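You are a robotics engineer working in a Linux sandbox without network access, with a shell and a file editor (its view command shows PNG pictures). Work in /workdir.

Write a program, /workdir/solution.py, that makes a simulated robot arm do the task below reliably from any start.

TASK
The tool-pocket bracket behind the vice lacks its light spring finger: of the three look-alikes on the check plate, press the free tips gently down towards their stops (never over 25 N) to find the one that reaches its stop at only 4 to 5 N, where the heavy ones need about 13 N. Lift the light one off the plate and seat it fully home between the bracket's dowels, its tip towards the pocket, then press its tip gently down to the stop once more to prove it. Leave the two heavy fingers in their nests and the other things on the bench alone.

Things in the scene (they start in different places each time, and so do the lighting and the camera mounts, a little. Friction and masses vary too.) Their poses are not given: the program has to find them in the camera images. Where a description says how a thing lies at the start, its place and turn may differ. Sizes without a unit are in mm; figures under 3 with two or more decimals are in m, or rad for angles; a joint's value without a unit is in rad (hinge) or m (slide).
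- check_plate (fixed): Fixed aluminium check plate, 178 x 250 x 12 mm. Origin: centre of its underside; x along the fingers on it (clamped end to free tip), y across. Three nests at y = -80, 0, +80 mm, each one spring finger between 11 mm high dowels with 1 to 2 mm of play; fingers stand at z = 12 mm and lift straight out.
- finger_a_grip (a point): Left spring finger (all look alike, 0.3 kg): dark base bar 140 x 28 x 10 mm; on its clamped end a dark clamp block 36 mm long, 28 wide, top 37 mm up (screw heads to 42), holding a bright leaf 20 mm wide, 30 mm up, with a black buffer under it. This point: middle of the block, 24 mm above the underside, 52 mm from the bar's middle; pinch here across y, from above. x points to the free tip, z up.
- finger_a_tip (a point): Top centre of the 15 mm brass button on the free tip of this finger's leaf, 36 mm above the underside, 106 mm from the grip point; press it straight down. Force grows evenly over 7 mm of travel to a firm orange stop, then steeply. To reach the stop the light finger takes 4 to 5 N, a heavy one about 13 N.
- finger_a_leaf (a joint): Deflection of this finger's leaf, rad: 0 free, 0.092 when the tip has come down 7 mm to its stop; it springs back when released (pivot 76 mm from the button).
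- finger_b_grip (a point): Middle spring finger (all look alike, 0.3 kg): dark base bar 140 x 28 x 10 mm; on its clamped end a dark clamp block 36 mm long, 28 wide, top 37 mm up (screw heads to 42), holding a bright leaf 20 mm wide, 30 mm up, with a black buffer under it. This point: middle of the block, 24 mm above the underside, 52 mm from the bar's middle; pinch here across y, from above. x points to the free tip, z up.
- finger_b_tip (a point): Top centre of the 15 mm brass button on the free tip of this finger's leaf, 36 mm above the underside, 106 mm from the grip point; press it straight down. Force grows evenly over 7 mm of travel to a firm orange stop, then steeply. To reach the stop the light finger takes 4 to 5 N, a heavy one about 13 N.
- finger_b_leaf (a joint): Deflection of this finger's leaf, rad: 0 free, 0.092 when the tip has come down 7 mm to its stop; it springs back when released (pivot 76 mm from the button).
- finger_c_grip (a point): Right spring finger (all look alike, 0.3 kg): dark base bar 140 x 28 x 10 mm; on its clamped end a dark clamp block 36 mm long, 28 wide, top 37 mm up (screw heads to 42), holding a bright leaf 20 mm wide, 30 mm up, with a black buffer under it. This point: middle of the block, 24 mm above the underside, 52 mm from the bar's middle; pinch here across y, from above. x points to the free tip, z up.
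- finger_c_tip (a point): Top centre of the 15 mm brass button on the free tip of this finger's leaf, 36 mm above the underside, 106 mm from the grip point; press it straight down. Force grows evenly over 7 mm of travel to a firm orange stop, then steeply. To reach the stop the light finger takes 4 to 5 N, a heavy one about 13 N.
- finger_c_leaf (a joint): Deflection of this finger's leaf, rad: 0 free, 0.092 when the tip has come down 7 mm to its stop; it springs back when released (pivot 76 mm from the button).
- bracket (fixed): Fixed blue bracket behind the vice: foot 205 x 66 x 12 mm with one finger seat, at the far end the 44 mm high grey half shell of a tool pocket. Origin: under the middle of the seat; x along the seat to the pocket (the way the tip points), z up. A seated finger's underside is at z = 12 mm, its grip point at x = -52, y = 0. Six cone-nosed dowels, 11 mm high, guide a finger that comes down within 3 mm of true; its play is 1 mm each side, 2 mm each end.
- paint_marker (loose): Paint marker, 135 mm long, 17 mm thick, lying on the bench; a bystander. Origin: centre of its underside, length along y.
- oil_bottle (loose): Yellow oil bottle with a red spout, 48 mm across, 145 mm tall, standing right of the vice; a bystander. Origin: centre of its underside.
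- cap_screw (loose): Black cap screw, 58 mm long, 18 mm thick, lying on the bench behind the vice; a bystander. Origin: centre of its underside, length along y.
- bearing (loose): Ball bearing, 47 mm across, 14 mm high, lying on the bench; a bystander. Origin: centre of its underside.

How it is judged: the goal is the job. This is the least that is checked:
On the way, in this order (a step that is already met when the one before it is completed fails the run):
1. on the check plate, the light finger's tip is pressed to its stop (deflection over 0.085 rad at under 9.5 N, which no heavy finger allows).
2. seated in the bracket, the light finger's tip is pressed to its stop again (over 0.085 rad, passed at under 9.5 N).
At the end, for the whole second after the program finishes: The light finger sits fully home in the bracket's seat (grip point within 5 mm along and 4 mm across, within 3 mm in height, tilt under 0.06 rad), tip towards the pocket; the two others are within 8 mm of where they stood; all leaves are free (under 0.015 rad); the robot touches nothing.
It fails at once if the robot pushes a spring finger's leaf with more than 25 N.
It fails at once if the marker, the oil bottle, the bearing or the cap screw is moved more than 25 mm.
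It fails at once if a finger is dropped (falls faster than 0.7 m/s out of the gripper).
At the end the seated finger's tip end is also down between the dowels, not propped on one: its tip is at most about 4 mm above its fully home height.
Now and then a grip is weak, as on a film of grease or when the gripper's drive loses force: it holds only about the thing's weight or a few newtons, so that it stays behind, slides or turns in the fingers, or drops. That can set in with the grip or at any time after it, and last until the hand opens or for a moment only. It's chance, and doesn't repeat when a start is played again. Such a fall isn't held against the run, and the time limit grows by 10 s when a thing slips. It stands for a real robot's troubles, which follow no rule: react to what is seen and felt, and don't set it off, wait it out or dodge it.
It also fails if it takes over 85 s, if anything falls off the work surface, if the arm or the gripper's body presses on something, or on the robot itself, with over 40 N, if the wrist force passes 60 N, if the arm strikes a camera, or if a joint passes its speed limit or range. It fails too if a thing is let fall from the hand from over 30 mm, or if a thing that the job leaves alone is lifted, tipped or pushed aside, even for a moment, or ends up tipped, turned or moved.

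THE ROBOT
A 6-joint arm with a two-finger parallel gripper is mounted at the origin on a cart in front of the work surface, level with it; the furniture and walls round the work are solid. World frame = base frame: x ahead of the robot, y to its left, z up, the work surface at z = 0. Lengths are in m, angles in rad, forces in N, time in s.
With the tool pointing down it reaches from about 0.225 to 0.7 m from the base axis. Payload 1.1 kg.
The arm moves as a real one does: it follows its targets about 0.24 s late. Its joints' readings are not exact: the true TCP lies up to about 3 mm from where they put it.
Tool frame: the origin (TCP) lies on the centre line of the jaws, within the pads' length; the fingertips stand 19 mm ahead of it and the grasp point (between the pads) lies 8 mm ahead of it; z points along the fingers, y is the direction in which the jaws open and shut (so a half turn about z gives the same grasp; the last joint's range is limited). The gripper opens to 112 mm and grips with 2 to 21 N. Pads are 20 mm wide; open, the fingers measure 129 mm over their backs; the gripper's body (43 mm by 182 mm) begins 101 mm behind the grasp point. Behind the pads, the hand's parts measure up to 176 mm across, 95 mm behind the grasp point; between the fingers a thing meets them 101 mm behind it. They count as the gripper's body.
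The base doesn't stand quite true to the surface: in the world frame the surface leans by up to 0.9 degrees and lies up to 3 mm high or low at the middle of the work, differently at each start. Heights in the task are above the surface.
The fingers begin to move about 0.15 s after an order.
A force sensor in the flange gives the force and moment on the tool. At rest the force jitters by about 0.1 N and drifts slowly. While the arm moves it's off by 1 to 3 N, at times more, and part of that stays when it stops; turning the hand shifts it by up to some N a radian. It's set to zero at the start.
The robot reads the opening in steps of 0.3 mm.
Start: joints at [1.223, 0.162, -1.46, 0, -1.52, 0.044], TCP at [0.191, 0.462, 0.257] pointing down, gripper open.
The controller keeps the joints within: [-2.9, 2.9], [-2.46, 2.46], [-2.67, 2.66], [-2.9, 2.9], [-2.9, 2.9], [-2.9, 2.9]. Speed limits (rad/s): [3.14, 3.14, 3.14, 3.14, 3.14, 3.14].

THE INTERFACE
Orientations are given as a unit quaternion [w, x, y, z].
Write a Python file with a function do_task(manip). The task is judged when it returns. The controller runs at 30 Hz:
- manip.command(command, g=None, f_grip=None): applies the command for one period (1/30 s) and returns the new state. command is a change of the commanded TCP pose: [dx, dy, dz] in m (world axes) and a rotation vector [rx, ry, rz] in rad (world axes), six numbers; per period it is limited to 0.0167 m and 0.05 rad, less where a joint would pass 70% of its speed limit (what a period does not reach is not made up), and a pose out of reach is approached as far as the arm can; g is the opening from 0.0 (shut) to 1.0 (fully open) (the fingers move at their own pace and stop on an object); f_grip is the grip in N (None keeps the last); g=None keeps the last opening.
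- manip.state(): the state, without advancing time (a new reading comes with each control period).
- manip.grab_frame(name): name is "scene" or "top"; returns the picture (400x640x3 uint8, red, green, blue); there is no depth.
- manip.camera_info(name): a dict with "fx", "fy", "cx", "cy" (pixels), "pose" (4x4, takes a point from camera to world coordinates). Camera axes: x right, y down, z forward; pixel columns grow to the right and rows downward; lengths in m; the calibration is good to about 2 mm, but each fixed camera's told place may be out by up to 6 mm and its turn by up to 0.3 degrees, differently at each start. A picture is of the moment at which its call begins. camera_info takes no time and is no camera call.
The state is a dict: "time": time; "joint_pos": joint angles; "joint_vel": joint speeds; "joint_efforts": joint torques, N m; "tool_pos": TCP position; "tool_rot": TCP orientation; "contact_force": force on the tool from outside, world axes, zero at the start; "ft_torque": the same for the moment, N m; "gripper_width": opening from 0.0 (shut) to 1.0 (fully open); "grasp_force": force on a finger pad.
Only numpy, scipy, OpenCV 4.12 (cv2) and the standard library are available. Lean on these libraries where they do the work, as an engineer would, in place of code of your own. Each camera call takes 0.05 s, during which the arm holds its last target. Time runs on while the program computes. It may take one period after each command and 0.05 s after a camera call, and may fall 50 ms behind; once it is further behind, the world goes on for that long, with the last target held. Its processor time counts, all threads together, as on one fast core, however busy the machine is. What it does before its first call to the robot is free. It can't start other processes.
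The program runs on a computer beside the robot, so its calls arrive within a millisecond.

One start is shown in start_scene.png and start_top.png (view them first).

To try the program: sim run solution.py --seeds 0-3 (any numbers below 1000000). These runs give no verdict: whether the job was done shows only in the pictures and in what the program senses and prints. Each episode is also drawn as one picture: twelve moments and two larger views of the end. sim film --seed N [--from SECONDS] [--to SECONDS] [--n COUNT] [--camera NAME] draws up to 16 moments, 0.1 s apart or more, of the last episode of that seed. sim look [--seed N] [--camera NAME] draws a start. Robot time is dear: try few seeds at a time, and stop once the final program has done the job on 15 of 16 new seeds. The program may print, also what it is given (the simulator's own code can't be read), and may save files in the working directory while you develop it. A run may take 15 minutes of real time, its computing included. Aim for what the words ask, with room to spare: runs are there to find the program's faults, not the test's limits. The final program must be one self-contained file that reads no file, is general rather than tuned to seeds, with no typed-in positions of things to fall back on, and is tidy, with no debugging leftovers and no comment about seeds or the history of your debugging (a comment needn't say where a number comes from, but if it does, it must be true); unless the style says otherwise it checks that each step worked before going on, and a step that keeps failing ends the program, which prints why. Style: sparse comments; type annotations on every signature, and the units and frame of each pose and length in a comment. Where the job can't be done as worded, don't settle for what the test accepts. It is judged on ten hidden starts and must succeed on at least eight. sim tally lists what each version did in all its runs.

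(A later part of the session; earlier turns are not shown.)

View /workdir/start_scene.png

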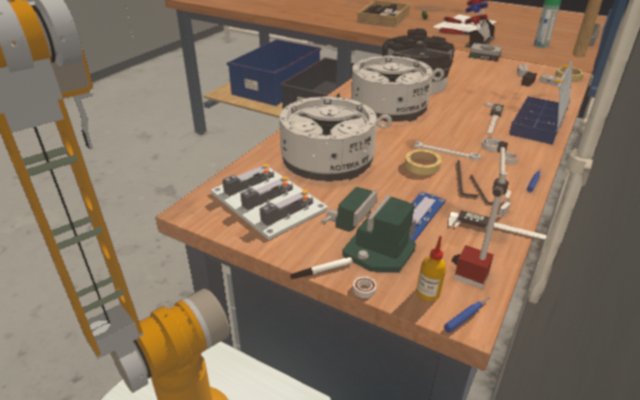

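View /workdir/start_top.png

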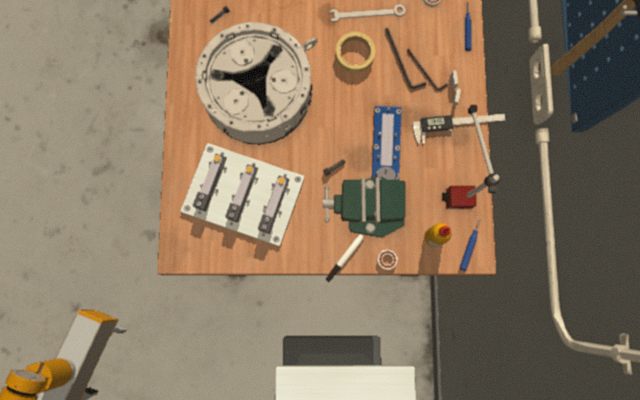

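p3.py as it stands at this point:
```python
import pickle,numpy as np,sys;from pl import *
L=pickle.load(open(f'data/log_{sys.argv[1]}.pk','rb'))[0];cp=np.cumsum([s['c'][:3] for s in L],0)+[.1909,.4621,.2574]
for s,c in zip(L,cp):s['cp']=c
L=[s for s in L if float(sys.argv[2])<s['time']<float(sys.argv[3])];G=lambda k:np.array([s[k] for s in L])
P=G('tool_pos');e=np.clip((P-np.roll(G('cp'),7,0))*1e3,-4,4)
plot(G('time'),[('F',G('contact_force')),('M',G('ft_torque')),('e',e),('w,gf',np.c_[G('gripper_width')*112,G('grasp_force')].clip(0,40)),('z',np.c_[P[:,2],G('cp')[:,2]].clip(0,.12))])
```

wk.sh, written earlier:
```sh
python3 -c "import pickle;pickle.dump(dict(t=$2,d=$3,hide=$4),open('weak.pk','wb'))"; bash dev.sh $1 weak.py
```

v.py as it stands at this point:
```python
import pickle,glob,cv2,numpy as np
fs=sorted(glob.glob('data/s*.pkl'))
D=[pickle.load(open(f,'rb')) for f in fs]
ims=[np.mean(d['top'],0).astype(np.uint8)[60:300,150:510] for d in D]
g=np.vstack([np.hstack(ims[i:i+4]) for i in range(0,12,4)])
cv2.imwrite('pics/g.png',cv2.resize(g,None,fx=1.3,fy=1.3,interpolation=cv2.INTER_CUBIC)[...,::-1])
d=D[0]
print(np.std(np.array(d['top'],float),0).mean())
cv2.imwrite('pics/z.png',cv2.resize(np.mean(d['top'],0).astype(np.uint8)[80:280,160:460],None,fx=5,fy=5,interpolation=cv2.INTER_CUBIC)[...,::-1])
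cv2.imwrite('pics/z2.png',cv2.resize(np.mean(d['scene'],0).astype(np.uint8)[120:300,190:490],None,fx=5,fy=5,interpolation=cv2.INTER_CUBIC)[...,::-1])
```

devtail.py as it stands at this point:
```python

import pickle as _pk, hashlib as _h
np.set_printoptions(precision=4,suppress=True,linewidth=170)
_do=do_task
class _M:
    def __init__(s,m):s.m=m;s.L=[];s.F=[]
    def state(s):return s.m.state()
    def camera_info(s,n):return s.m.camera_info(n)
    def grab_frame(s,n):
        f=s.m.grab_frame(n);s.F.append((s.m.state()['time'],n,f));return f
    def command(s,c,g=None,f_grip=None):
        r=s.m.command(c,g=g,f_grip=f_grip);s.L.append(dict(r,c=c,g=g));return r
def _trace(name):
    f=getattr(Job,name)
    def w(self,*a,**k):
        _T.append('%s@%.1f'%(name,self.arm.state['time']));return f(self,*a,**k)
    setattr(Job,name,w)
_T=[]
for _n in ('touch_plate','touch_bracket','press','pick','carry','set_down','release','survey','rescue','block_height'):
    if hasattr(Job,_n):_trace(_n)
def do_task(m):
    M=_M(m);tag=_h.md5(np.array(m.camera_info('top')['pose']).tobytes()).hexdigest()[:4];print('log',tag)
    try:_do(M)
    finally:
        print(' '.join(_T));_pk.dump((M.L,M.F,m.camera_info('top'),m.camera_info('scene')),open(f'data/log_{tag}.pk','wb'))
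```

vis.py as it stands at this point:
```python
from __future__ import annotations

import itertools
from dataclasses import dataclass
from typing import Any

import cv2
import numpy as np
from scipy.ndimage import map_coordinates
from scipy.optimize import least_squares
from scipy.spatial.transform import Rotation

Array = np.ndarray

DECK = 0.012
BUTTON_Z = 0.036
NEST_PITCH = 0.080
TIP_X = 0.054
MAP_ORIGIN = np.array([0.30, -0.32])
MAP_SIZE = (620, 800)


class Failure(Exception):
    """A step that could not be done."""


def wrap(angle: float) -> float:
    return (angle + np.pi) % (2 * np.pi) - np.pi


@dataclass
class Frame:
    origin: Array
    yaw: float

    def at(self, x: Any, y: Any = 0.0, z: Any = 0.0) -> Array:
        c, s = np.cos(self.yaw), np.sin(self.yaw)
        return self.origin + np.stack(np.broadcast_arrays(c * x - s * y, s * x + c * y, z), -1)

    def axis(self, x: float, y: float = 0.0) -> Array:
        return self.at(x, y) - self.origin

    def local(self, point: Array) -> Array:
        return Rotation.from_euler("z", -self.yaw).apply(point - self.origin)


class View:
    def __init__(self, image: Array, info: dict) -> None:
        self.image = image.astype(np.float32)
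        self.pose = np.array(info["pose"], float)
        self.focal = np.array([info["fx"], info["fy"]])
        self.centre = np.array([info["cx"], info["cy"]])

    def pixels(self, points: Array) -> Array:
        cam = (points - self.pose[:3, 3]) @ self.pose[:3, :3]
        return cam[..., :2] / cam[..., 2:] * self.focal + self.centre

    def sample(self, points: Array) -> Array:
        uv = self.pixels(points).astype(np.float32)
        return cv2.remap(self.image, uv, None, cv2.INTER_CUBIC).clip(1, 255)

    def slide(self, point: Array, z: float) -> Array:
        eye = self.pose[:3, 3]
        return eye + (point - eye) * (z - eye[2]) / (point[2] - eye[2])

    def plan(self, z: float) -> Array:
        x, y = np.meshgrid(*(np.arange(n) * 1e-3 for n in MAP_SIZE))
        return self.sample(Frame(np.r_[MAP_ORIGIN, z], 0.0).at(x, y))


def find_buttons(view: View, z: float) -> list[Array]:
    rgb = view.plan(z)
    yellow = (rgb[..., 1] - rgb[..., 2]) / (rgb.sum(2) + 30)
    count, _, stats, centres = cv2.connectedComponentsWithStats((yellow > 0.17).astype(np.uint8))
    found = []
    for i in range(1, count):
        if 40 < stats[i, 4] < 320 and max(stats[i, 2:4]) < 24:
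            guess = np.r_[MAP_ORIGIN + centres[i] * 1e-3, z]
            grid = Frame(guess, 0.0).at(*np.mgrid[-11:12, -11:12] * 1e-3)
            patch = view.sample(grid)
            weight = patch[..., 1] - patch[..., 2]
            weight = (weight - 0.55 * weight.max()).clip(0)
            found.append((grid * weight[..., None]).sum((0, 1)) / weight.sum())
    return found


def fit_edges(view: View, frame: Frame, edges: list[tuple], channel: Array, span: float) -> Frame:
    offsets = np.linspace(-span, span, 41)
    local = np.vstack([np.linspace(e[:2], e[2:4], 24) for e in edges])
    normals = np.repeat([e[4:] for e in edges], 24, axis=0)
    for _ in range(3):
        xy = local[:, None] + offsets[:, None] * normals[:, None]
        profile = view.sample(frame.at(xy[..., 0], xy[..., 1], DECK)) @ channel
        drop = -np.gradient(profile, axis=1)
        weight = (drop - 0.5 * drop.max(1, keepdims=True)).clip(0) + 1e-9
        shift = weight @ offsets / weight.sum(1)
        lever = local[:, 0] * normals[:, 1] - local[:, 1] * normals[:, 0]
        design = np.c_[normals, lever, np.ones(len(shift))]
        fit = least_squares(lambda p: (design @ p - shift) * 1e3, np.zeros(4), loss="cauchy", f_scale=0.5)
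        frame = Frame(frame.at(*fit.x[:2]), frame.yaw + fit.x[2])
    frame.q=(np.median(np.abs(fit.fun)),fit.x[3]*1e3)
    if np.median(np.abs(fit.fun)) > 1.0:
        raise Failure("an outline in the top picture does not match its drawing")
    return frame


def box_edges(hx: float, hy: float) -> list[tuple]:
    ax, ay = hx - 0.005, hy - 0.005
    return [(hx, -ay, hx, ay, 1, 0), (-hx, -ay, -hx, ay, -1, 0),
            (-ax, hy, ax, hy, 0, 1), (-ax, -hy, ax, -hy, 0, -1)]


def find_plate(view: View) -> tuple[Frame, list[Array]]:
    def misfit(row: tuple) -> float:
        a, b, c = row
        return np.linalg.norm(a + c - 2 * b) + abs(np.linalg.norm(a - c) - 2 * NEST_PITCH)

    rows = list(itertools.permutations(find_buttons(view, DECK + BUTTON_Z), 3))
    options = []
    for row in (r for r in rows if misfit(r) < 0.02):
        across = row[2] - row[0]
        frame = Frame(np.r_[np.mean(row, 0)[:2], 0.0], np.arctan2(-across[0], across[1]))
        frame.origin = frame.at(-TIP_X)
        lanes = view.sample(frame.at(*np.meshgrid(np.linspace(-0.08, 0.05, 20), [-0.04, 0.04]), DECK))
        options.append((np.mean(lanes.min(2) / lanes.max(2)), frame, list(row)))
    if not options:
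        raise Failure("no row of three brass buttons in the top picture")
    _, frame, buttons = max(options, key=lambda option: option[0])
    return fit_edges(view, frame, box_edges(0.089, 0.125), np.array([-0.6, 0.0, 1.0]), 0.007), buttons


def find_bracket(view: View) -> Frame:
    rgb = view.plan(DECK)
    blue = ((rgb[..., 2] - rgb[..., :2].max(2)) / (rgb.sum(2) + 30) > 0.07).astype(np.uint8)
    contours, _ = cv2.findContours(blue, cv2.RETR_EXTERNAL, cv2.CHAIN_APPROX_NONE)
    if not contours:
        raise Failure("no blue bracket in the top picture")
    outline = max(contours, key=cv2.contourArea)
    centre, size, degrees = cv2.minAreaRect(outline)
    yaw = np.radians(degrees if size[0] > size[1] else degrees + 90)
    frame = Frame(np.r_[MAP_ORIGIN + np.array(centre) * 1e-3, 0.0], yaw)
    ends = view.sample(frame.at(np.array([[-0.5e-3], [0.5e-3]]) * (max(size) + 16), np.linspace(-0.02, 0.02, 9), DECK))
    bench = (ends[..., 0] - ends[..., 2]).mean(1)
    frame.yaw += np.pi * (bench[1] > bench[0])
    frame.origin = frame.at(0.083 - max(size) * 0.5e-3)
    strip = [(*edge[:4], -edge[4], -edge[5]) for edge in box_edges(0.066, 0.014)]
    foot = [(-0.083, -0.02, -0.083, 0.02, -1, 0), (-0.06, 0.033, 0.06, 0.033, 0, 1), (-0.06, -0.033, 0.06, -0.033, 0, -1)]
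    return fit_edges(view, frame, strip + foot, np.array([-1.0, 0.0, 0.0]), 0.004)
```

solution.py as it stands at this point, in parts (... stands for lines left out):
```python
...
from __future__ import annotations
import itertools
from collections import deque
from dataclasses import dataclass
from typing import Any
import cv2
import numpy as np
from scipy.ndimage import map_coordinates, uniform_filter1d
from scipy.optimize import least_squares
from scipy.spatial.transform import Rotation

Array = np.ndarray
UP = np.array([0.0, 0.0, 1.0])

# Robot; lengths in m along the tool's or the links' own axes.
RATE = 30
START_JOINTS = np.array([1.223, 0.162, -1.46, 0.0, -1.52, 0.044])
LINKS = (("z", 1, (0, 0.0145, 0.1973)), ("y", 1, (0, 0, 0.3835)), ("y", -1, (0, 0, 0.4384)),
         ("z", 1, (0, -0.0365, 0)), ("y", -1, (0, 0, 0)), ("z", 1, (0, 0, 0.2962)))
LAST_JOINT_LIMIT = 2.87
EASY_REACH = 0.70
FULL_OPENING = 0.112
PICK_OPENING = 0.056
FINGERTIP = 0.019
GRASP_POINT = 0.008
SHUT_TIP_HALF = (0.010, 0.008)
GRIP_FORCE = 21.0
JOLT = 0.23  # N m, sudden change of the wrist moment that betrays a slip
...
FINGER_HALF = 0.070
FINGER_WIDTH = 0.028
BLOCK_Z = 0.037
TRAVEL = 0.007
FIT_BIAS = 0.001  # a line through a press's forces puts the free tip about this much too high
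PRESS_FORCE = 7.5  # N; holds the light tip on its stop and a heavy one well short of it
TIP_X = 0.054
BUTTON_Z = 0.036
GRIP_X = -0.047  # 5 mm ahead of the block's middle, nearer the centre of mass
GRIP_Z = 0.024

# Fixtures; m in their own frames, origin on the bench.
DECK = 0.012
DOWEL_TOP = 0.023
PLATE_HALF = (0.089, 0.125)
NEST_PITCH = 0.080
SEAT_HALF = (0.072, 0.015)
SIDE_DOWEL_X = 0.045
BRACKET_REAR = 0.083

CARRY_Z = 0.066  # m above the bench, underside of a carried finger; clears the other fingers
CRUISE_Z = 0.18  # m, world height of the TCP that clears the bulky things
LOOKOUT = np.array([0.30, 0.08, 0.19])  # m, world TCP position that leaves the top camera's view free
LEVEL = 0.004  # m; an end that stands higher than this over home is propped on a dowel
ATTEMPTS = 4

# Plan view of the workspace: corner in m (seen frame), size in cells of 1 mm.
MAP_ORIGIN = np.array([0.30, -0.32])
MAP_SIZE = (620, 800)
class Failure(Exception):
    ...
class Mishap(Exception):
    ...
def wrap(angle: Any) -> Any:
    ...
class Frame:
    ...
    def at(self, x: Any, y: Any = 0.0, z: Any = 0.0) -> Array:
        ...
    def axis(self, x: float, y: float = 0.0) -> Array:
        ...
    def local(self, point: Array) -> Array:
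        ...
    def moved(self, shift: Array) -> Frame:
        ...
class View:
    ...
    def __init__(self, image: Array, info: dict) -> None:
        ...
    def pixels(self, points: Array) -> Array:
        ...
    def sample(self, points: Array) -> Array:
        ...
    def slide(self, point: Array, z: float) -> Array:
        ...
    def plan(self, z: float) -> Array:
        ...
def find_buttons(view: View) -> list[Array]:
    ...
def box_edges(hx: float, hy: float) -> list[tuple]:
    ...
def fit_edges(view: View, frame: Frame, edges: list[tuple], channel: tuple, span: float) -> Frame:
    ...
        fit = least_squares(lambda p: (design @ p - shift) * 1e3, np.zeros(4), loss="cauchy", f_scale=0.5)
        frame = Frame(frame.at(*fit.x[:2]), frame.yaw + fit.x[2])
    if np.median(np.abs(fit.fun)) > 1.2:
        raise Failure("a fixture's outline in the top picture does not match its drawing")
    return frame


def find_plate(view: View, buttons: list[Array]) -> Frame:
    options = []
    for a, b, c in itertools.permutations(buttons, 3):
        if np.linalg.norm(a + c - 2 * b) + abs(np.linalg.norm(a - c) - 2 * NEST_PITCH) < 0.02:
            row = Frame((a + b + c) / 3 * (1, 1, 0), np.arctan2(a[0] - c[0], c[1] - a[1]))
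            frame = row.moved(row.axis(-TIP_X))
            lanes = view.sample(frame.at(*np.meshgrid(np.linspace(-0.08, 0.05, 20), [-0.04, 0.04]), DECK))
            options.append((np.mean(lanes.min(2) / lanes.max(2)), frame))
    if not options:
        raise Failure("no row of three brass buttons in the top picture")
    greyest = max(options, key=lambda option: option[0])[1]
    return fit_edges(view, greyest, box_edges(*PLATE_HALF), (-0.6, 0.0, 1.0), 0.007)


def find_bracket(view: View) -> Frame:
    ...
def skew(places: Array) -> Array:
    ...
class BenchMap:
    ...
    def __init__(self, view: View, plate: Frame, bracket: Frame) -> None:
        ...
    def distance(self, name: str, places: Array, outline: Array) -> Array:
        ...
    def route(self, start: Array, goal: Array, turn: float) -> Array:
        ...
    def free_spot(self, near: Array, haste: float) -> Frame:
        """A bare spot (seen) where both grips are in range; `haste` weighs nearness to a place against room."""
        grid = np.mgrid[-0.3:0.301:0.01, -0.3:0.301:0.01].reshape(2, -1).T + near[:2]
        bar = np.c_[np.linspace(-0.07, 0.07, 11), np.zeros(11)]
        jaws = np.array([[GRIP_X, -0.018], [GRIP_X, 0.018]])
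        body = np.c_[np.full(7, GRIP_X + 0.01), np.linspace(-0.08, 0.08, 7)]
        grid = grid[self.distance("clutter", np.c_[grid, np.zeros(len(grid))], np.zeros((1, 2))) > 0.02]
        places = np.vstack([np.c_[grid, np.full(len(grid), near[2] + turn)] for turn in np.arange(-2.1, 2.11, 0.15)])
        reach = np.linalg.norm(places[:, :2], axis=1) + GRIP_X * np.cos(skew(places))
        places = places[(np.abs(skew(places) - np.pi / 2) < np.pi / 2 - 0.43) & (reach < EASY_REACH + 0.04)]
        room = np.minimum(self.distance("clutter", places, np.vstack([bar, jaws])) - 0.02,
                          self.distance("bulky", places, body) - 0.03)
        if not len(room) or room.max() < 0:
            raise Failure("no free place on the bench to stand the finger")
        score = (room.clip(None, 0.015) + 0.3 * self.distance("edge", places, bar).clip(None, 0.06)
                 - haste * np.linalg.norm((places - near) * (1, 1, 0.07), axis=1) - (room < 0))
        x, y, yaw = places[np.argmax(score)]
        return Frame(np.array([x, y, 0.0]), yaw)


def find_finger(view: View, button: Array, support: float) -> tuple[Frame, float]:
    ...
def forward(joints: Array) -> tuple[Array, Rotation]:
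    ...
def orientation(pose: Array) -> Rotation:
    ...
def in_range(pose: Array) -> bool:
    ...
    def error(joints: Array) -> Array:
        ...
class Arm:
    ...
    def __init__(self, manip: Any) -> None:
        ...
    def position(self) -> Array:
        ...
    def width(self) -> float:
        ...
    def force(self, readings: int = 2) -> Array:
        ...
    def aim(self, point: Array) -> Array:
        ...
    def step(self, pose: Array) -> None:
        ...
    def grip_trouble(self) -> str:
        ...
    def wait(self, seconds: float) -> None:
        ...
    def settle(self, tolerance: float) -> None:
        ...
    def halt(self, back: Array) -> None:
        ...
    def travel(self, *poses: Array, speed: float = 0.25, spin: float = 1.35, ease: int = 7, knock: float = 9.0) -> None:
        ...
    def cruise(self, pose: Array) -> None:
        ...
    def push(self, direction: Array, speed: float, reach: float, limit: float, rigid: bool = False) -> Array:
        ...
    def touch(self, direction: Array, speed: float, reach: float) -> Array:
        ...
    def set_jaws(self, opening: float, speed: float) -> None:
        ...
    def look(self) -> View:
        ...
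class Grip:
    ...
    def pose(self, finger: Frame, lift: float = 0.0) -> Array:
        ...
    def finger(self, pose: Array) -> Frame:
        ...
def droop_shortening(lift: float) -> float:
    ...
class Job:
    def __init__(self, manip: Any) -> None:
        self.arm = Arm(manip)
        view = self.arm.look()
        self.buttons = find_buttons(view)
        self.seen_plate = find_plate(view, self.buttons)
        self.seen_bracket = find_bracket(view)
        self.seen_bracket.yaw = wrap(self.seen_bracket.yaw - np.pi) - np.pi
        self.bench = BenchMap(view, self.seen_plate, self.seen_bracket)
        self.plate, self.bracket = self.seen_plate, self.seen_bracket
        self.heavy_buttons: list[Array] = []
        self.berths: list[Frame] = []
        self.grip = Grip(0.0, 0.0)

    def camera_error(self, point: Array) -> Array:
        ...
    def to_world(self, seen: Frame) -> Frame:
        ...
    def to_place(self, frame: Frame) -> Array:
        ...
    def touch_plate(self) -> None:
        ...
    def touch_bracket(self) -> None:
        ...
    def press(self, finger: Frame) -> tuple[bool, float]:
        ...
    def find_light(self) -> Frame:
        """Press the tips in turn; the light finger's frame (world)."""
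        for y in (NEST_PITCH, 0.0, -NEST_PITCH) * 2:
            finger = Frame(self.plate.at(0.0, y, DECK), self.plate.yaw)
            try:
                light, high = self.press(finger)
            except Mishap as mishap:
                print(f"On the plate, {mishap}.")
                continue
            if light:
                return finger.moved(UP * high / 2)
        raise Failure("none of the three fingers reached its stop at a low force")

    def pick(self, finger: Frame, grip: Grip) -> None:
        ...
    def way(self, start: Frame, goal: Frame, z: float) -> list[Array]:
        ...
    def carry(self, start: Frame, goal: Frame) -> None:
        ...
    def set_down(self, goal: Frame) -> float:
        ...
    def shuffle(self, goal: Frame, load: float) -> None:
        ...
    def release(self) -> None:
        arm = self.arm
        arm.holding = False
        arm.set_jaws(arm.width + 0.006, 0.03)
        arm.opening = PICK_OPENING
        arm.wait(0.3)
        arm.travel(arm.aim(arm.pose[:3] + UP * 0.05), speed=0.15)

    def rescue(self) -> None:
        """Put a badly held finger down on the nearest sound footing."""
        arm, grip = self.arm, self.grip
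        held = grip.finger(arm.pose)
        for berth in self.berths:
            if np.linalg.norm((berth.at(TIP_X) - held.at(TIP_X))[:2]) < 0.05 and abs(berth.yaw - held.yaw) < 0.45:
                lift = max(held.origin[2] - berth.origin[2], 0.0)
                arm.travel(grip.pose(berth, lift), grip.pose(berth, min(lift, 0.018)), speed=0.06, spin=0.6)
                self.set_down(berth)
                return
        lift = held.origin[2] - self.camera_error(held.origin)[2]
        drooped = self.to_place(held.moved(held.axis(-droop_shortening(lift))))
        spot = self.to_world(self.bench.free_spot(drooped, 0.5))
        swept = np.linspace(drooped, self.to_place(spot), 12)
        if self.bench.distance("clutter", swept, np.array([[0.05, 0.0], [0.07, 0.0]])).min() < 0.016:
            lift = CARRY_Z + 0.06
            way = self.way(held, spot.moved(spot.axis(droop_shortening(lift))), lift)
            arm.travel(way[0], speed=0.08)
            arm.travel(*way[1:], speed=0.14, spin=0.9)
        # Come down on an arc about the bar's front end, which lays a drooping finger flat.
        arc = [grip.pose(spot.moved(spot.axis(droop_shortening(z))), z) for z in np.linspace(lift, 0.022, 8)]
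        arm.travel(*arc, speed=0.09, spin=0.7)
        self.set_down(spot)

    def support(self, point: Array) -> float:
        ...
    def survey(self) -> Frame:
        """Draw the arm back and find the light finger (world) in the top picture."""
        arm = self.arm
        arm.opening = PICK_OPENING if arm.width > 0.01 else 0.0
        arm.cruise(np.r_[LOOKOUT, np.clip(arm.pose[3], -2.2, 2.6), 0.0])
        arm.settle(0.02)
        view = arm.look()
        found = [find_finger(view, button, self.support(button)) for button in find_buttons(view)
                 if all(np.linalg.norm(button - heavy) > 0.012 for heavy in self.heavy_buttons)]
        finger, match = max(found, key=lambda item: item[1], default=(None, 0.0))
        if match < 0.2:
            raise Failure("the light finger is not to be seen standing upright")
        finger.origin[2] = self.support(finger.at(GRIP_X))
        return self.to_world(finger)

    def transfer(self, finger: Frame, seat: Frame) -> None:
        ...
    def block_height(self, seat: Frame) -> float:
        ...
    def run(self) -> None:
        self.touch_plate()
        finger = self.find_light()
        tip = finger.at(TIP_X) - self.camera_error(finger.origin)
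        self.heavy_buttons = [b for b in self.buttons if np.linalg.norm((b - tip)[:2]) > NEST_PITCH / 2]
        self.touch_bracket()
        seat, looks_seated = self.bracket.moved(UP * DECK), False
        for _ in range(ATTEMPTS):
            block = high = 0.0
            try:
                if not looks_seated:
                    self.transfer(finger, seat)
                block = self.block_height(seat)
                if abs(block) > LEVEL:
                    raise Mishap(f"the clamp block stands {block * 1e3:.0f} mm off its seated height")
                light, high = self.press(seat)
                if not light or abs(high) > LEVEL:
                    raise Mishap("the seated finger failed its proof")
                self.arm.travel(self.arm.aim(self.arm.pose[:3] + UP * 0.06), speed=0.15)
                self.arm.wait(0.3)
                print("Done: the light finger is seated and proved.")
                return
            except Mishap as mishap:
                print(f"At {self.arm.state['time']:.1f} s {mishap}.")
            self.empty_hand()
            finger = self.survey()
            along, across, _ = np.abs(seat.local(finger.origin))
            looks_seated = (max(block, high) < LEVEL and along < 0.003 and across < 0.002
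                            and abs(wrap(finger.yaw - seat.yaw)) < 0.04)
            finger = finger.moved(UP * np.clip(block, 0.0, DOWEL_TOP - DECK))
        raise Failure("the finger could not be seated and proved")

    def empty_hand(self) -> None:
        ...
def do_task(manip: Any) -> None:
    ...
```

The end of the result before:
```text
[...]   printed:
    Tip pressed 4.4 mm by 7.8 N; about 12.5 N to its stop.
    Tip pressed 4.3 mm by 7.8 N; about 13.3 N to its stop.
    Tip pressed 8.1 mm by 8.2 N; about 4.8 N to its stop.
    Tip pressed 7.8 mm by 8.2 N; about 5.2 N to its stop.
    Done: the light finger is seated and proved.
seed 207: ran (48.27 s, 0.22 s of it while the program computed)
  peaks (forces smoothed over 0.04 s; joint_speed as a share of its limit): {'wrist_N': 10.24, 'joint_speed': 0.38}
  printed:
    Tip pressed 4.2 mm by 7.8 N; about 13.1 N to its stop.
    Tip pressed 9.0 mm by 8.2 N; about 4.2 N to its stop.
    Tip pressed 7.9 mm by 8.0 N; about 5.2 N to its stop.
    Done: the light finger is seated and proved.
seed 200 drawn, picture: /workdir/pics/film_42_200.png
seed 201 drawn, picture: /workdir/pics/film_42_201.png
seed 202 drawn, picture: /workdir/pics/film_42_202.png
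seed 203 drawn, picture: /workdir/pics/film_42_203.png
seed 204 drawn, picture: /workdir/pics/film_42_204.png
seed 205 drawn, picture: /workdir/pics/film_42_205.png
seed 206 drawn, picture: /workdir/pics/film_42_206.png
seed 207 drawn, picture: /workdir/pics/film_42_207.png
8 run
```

```bash
cd /workdir; cat > ends.py <<'E'
import cv2,glob,sys,numpy as np,os
o=[]
for s in sys.argv[1:]:
    im=cv2.imread(max(glob.glob(f'pics/film_*_{s}.png'),key=os.path.getmtime))
    st=im[60:200,60:260];en=im[675+120:675+400,600+120:600+520]
    a=np.hstack([cv2.resize(st,(400,280),interpolation=cv2.INTER_CUBIC),en]);cv2.putText(a,s,(0,20),0,.7,(0,255,255),2);o.append(cv2.resize(a,None,fx=1.25,fy=1.25,interpolation=cv2.INTER_CUBIC))
o+=[o[0]*0]*(len(o)%2)
cv2.imwrite('pics/g.png',np.vstack([np.hstack(o[i:i+2]) for i in range(0,len(o),2)]))
E
python3 ends.py 200 201 202 203 204 205 206 207; sed -i "s/'block_height'/'block_height','shuffle'/" devtail.py; bash wk.sh 204 0.3 20 1; bash wk.sh 205 4.0 0.3 1; bash wk.sh 201 1.9 20 0
```

View /workdir/pics/g.png

```text
seed 204: ran (57.43 s, 0.27 s of it while the program computed)
  peaks (forces smoothed over 0.04 s; joint_speed as a share of its limit): {'wrist_N': 10.13, 'joint_speed': 0.36}
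  printed:
    log 01f3
    Tip pressed 7.8 mm by 8.0 N; about 4.8 N to its stop.
    At 29.6 s the finger jolted in the jaws.
    Tip pressed 8.3 mm by 8.1 N; about 4.4 N to its stop.
    Done: the light finger is seated and proved.
    touch_plate@0.0 press@8.8 touch_bracket@12.5 pick@21.7 carry@27.9 rescue@29.6 set_down@30.5 release@32.2 survey@33.3 pick@35.1 carry@40.1 set_down@45.7 release@48.1 block_height@49.2 press@51.8
seed 204 drawn, picture: /workdir/pics/film_43_204.png
1 run
seed 205: ran (43.53 s, 0.4 s of it while the program computed)
  peaks (forces smoothed over 0.04 s; joint_speed as a share of its limit): {'wrist_N': 9.13, 'joint_speed': 0.47}
  printed:
    log e888
    Tip pressed 7.6 mm by 8.3 N; about 5.4 N to its stop.
    At 32.8 s the finger jolted in the jaws.
    Stopped: the light finger is not to be seen standing upright.
    touch_plate@0.0 press@9.4 touch_bracket@13.1 pick@22.3 carry@28.4 rescue@32.8 set_down@36.5 release@38.7 survey@39.8
seed 205 drawn, picture: /workdir/pics/film_44_205.png
1 run
seed 201: ran (38.68 s, 0.24 s of it while the program computed)
  peaks (forces smoothed over 0.04 s; joint_speed as a share of its limit): {'wrist_N': 8.67, 'joint_speed': 0.37}
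  printed:
    log 913e
    Tip pressed 4.5 mm by 8.1 N; about 12.9 N to its stop.
    Tip pressed 7.9 mm by 7.9 N; about 5.1 N to its stop.
    At 33.9 s the grip lost its force.
    While putting the finger down, the finger slipped out of the jaws.
    Stopped: the light finger is not to be seen standing upright.
    touch_plate@0.0 press@9.9 press@13.3 touch_bracket@16.5 pick@25.5 carry@31.7 rescue@33.9 survey@35.9
seed 201 drawn, picture: /workdir/pics/film_45_201.png
1 run
```

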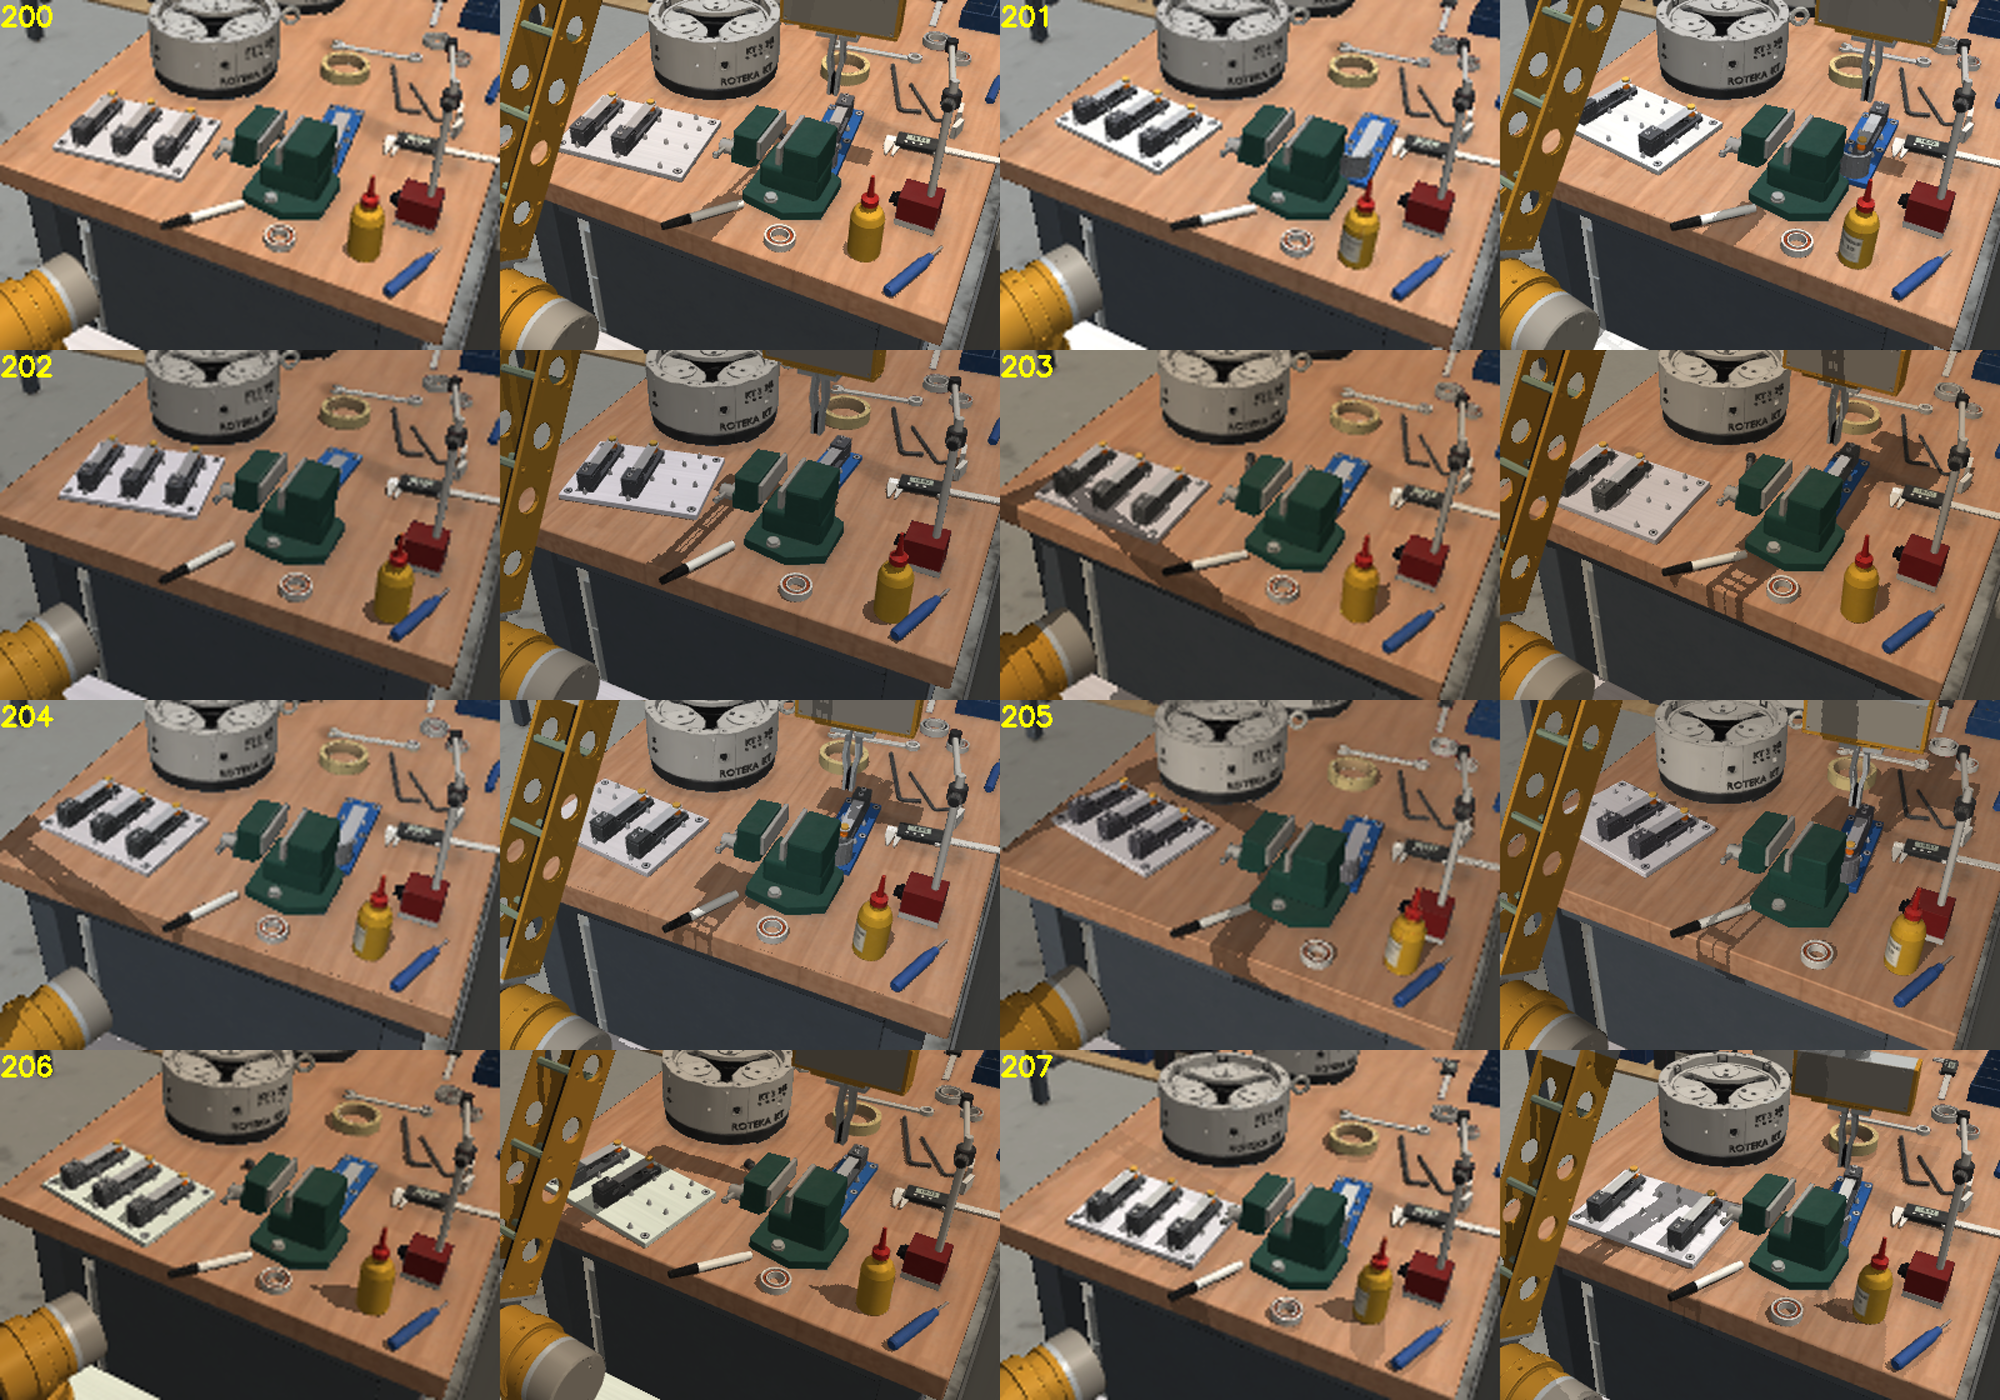

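```bash
cd /workdir; python3 - <<'E'
import cv2,pickle,numpy as np
from solution import *
o=[]
for tag,f in (('e888','film_44_205'),('913e','film_45_201')):
    L,F,I,_=pickle.load(open(f'data/log_{tag}.pk','rb'));v=View(np.mean([x[2] for x in F[-3:]],0),I)
    for b in find_buttons(v):print(tag,b,[find_finger(v,b,z) for z in (0,)])
    im=cv2.imread(f'pics/{f}.png')[675:]
    o.append(np.hstack([cv2.resize(im[60:330,120:480],(960,720),interpolation=cv2.INTER_CUBIC),cv2.resize(im[110:320,780:1060],(960,720),interpolation=cv2.INTER_CUBIC)]))
cv2.imwrite('pics/g.png',np.vstack(o))
E
python3 p3.py 913e 31 37
```

View /workdir/pics/g.png

```text
e888 [ 0.64924753 -0.0403739   0.048     ] [(Frame(origin=array([ 6.91884754e-01, -4.06876146e-03,  3.46944695e-17]), yaw=np.float64(-2.3815926535898093)), np.float32(0.19761796))]
e888 [ 0.39191093 -0.01032621  0.048     ] [(Frame(origin=array([ 4.46937080e-01, -7.70772011e-03,  3.46944695e-17]), yaw=np.float64(-3.0815926535897944)), np.float32(0.1921598))]
e888 [0.59343653 0.18026672 0.048     ] [(Frame(origin=array([5.43986266e-01, 1.94323970e-01, 3.46944695e-17]), yaw=np.float64(-0.24159265358985493)), np.float32(0.42919353))]
e888 [0.61227135 0.2578632  0.048     ] [(Frame(origin=array([5.62994750e-01, 2.72635931e-01, 3.46944695e-17]), yaw=np.float64(-0.24159265358985493)), np.float32(0.41884965))]
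913e [0.59172551 0.16731742 0.048     ] [(Frame(origin=array([5.41627088e-01, 1.77910267e-01, 3.46944695e-17]), yaw=np.float64(-0.1815926535898562)), np.float32(0.46444705))]
913e [0.61671883 0.32508667 0.048     ] [(Frame(origin=array([6.01320933e-01, 2.76672466e-01, 3.46944695e-17]), yaw=np.float64(1.218407346410114)), np.float32(0.49805218))]
```

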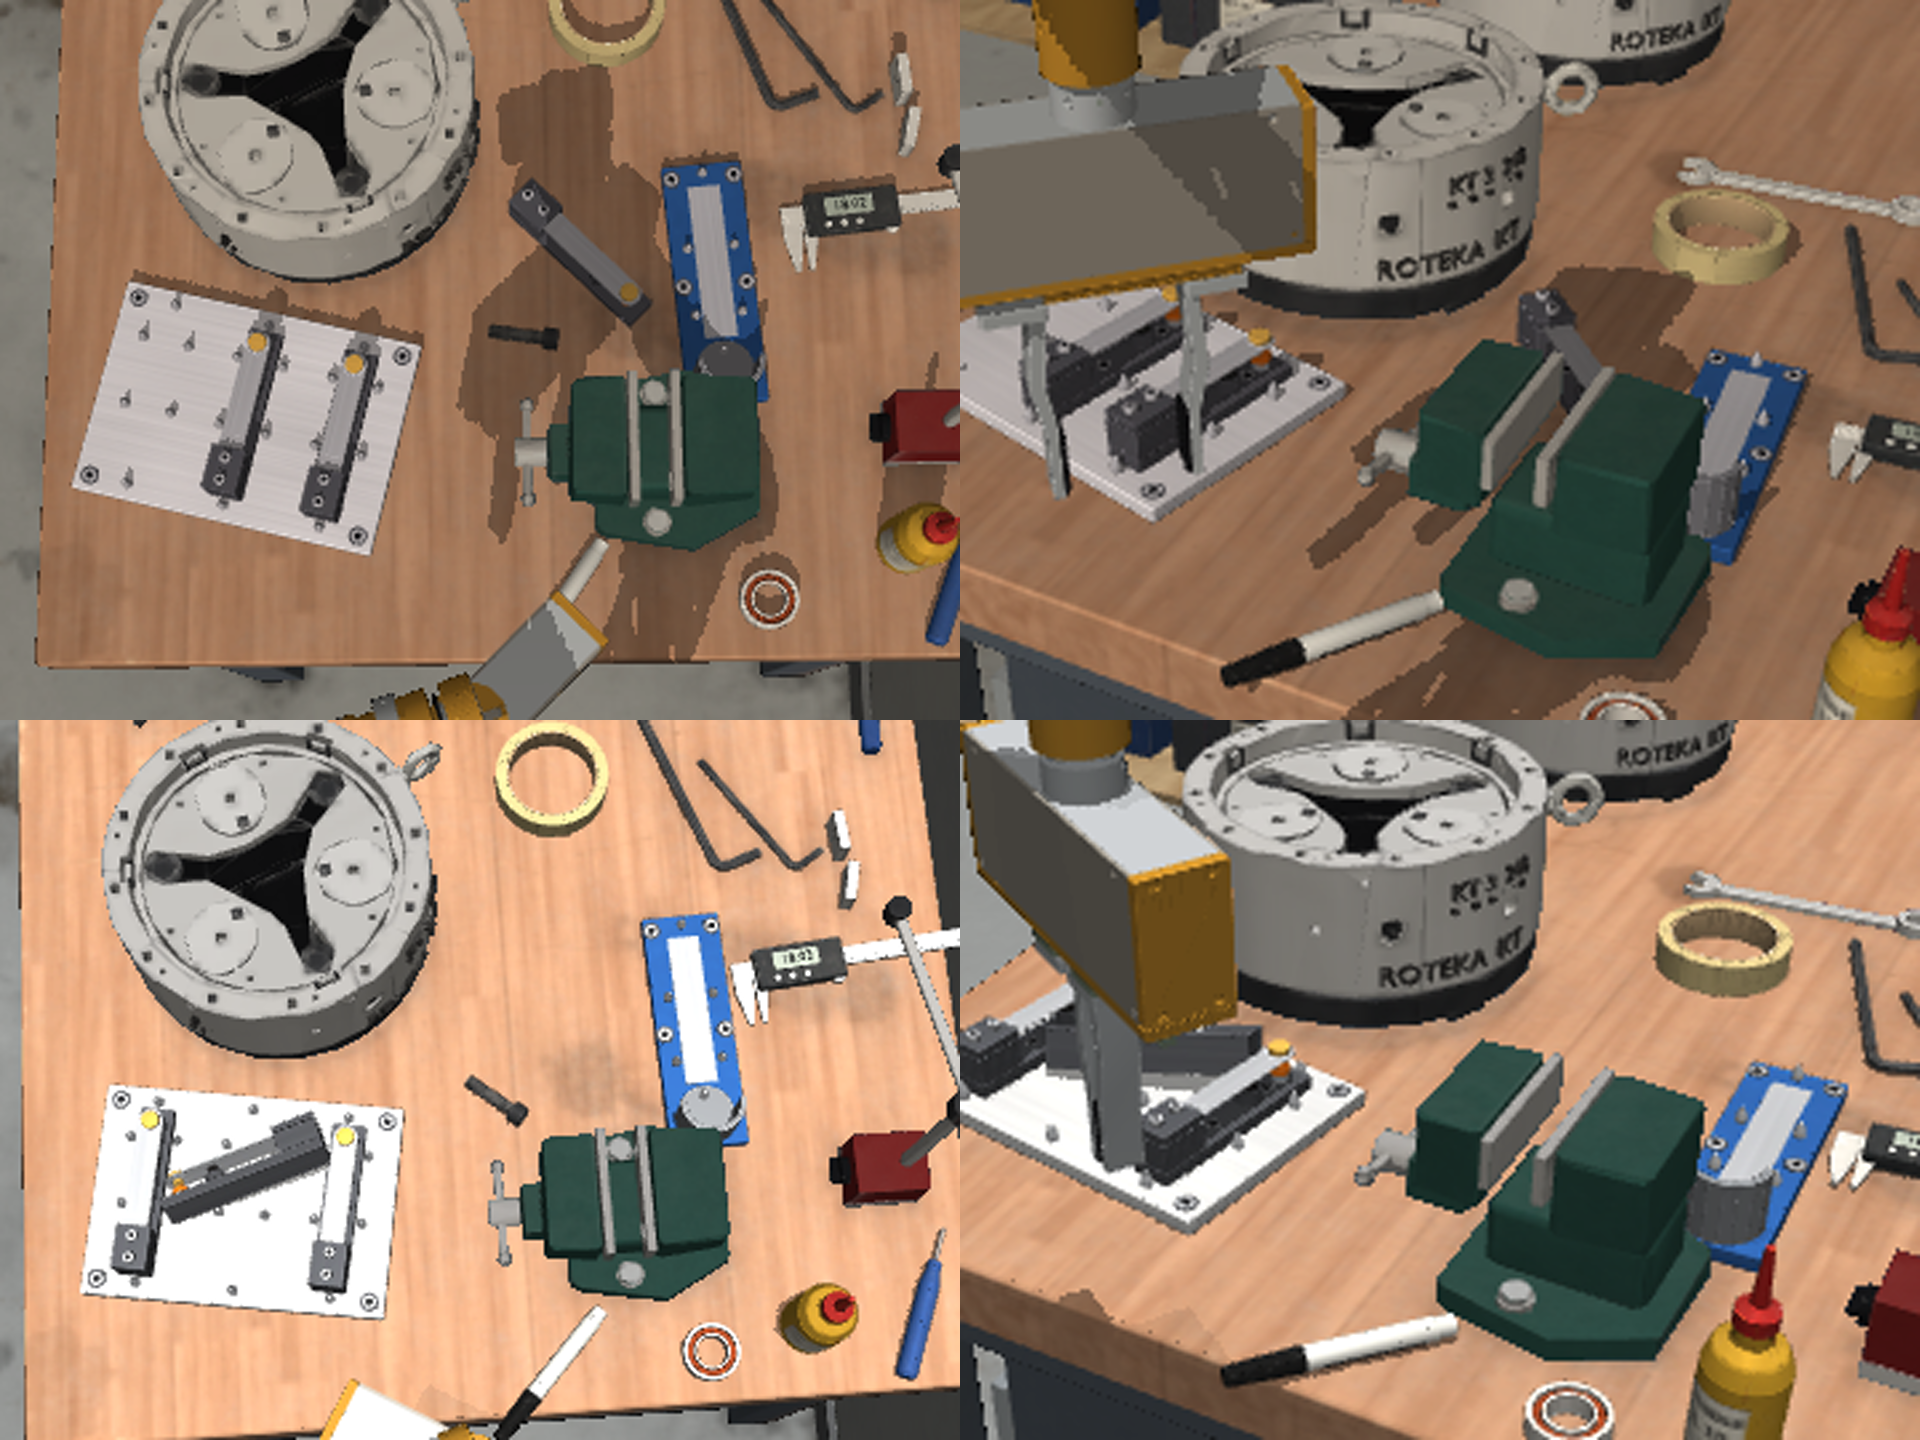

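```bash
cd /workdir; python3 - <<'E'
s=open('solution.py').read()
def rep(a,b):
    global s
    assert s.count(a)==1,a
    s=s.replace(a,b)
rep("np.array([0.30, 0.08, 0.19])","np.array([0.25, 0.08, 0.19])")
rep('''        found = [find_finger(view, button, self.support(button)) for button in find_buttons(view)
                 if all(np.linalg.norm(button - heavy) > 0.012 for heavy in self.heavy_buttons)]
''','''        found = [find_finger(view, button, self.support(button)) for button in find_buttons(view)
                 if self.bench.distance("edge", button, POINT) > 0.02
                 and all(np.linalg.norm((button - heavy.at(TIP_X))[:2]) > 0.012 for heavy in self.seen_heavy)]
''')
rep("if match < 0.2:","if match < 0.1:")
rep("np.zeros(len(grid))], np.zeros((1, 2)))","np.zeros(len(grid))], POINT)")
rep("UP = np.array([0.0, 0.0, 1.0])\n","UP = np.array([0.0, 0.0, 1.0])\nPOINT = np.zeros((1, 2))\n")
rep("self.heavy_buttons: list[Array] = []","self.seen_heavy: list[Frame] = []")
rep('''        tip = finger.at(TIP_X) - self.camera_error(finger.origin)
        self.heavy_buttons = [b for b in self.buttons if np.linalg.norm((b - tip)[:2]) > NEST_PITCH / 2]
''','''        light_y = self.plate.local(finger.origin)[1]
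        self.seen_heavy = [self.seen_plate.moved(self.seen_plate.axis(0, y))
                           for y in NESTS if abs(y - light_y) > NEST_PITCH / 2]
''')
rep('''        self.buttons = find_buttons(view)
        self.seen_plate = find_plate(view, self.buttons)
''','''        self.seen_plate = find_plate(view)
''')
rep("def find_plate(view: View, buttons: list[Array])","def find_plate(view: View)")
rep("itertools.permutations(buttons, 3)","itertools.permutations(find_buttons(view), 3)")
rep("for y in (NEST_PITCH, 0.0, -NEST_PITCH) * 2:","for y in NESTS * 2:")
rep("NEST_PITCH = 0.080\n","NEST_PITCH = 0.080\nNESTS = (NEST_PITCH, 0.0, -NEST_PITCH)\n")
rep('''        for berth in self.berths:
            if np.linalg.norm((berth.at(TIP_X) - held.at(TIP_X))[:2]) < 0.05 and abs(berth.yaw - held.yaw) < 0.45:
''','''        for berth, farthest in zip(self.berths, (0.16, 0.05)):
            distance = np.linalg.norm((berth.at(TIP_X) - held.at(TIP_X))[:2])
            if distance < 0.03 or (distance < farthest and self.can_drag(held, berth)):
''')
rep("speed=0.06, spin=0.6)","speed=0.07, spin=0.6)")
rep('''    def rescue(self)''','''    def can_drag(self, held: Frame, goal: Frame) -> bool:
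        """Whether a drooping front end would miss the things to be left alone between two frames (world)."""
        swept = np.linspace(self.to_place(held), self.to_place(goal), 12)
        ends = np.array([Frame(np.array([x, y, 0.0]), yaw).at(0.04) for x, y, yaw in swept])
        hits = [np.all(np.abs(heavy.local(ends)[:, :2]) < (0.085, 0.03), axis=1).any() for heavy in self.seen_heavy]
        room = min(self.bench.distance(name, swept, np.array([[0.04, 0.0]])).min() for name in ("small", "bulky"))
        return not any(hits) and room > 0.016

    def rescue(self)''')
open('solution.py','w').write(s)
E
awk 'length>120' solution.py; bash wk.sh 205 4.0 0.3 1; bash wk.sh 201 1.9 20 0
```

```text
seed 205: ran (64.82 s, 0.48 s of it while the program computed)
  peaks (forces smoothed over 0.04 s; joint_speed as a share of its limit): {'wrist_N': 12.89, 'joint_speed': 0.42}
  printed:
    log e888
    Tip pressed 7.5 mm by 8.2 N; about 5.5 N to its stop.
    The grip is weak; gripping again.
    At 34.7 s the finger jolted in the jaws.
    Tip pressed 7.7 mm by 8.2 N; about 5.4 N to its stop.
    Done: the light finger is seated and proved.
    touch_plate@0.0 press@9.5 touch_bracket@13.2 pick@22.4 carry@30.4 rescue@34.7 set_down@37.2 shuffle@39.2 release@41.5 survey@42.7 pick@45.1 carry@50.6 set_down@53.3 release@55.4 block_height@56.5 press@59.0
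seed 205 drawn, picture: /workdir/pics/film_46_205.png
1 run
seed 201: ran (65.85 s, 0.45 s of it while the program computed)
  peaks (forces smoothed over 0.04 s; joint_speed as a share of its limit): {'wrist_N': 12.2, 'joint_speed': 0.38}
  printed:
    log 913e
    Tip pressed 4.5 mm by 8.0 N; about 12.7 N to its stop.
    Tip pressed 7.9 mm by 8.1 N; about 4.6 N to its stop.
    At 34.2 s the grip lost its force.
    Tip pressed 8.1 mm by 8.5 N; about 4.8 N to its stop.
    Done: the light finger is seated and proved.
    touch_plate@0.0 press@10.0 press@13.4 touch_bracket@16.7 pick@25.8 carry@32.0 rescue@34.2 set_down@38.0 release@41.1 survey@42.2 pick@43.6 carry@48.1 set_down@53.9 release@56.4 block_height@57.5 press@60.1
seed 201 drawn, picture: /workdir/pics/film_47_201.png
1 run
```

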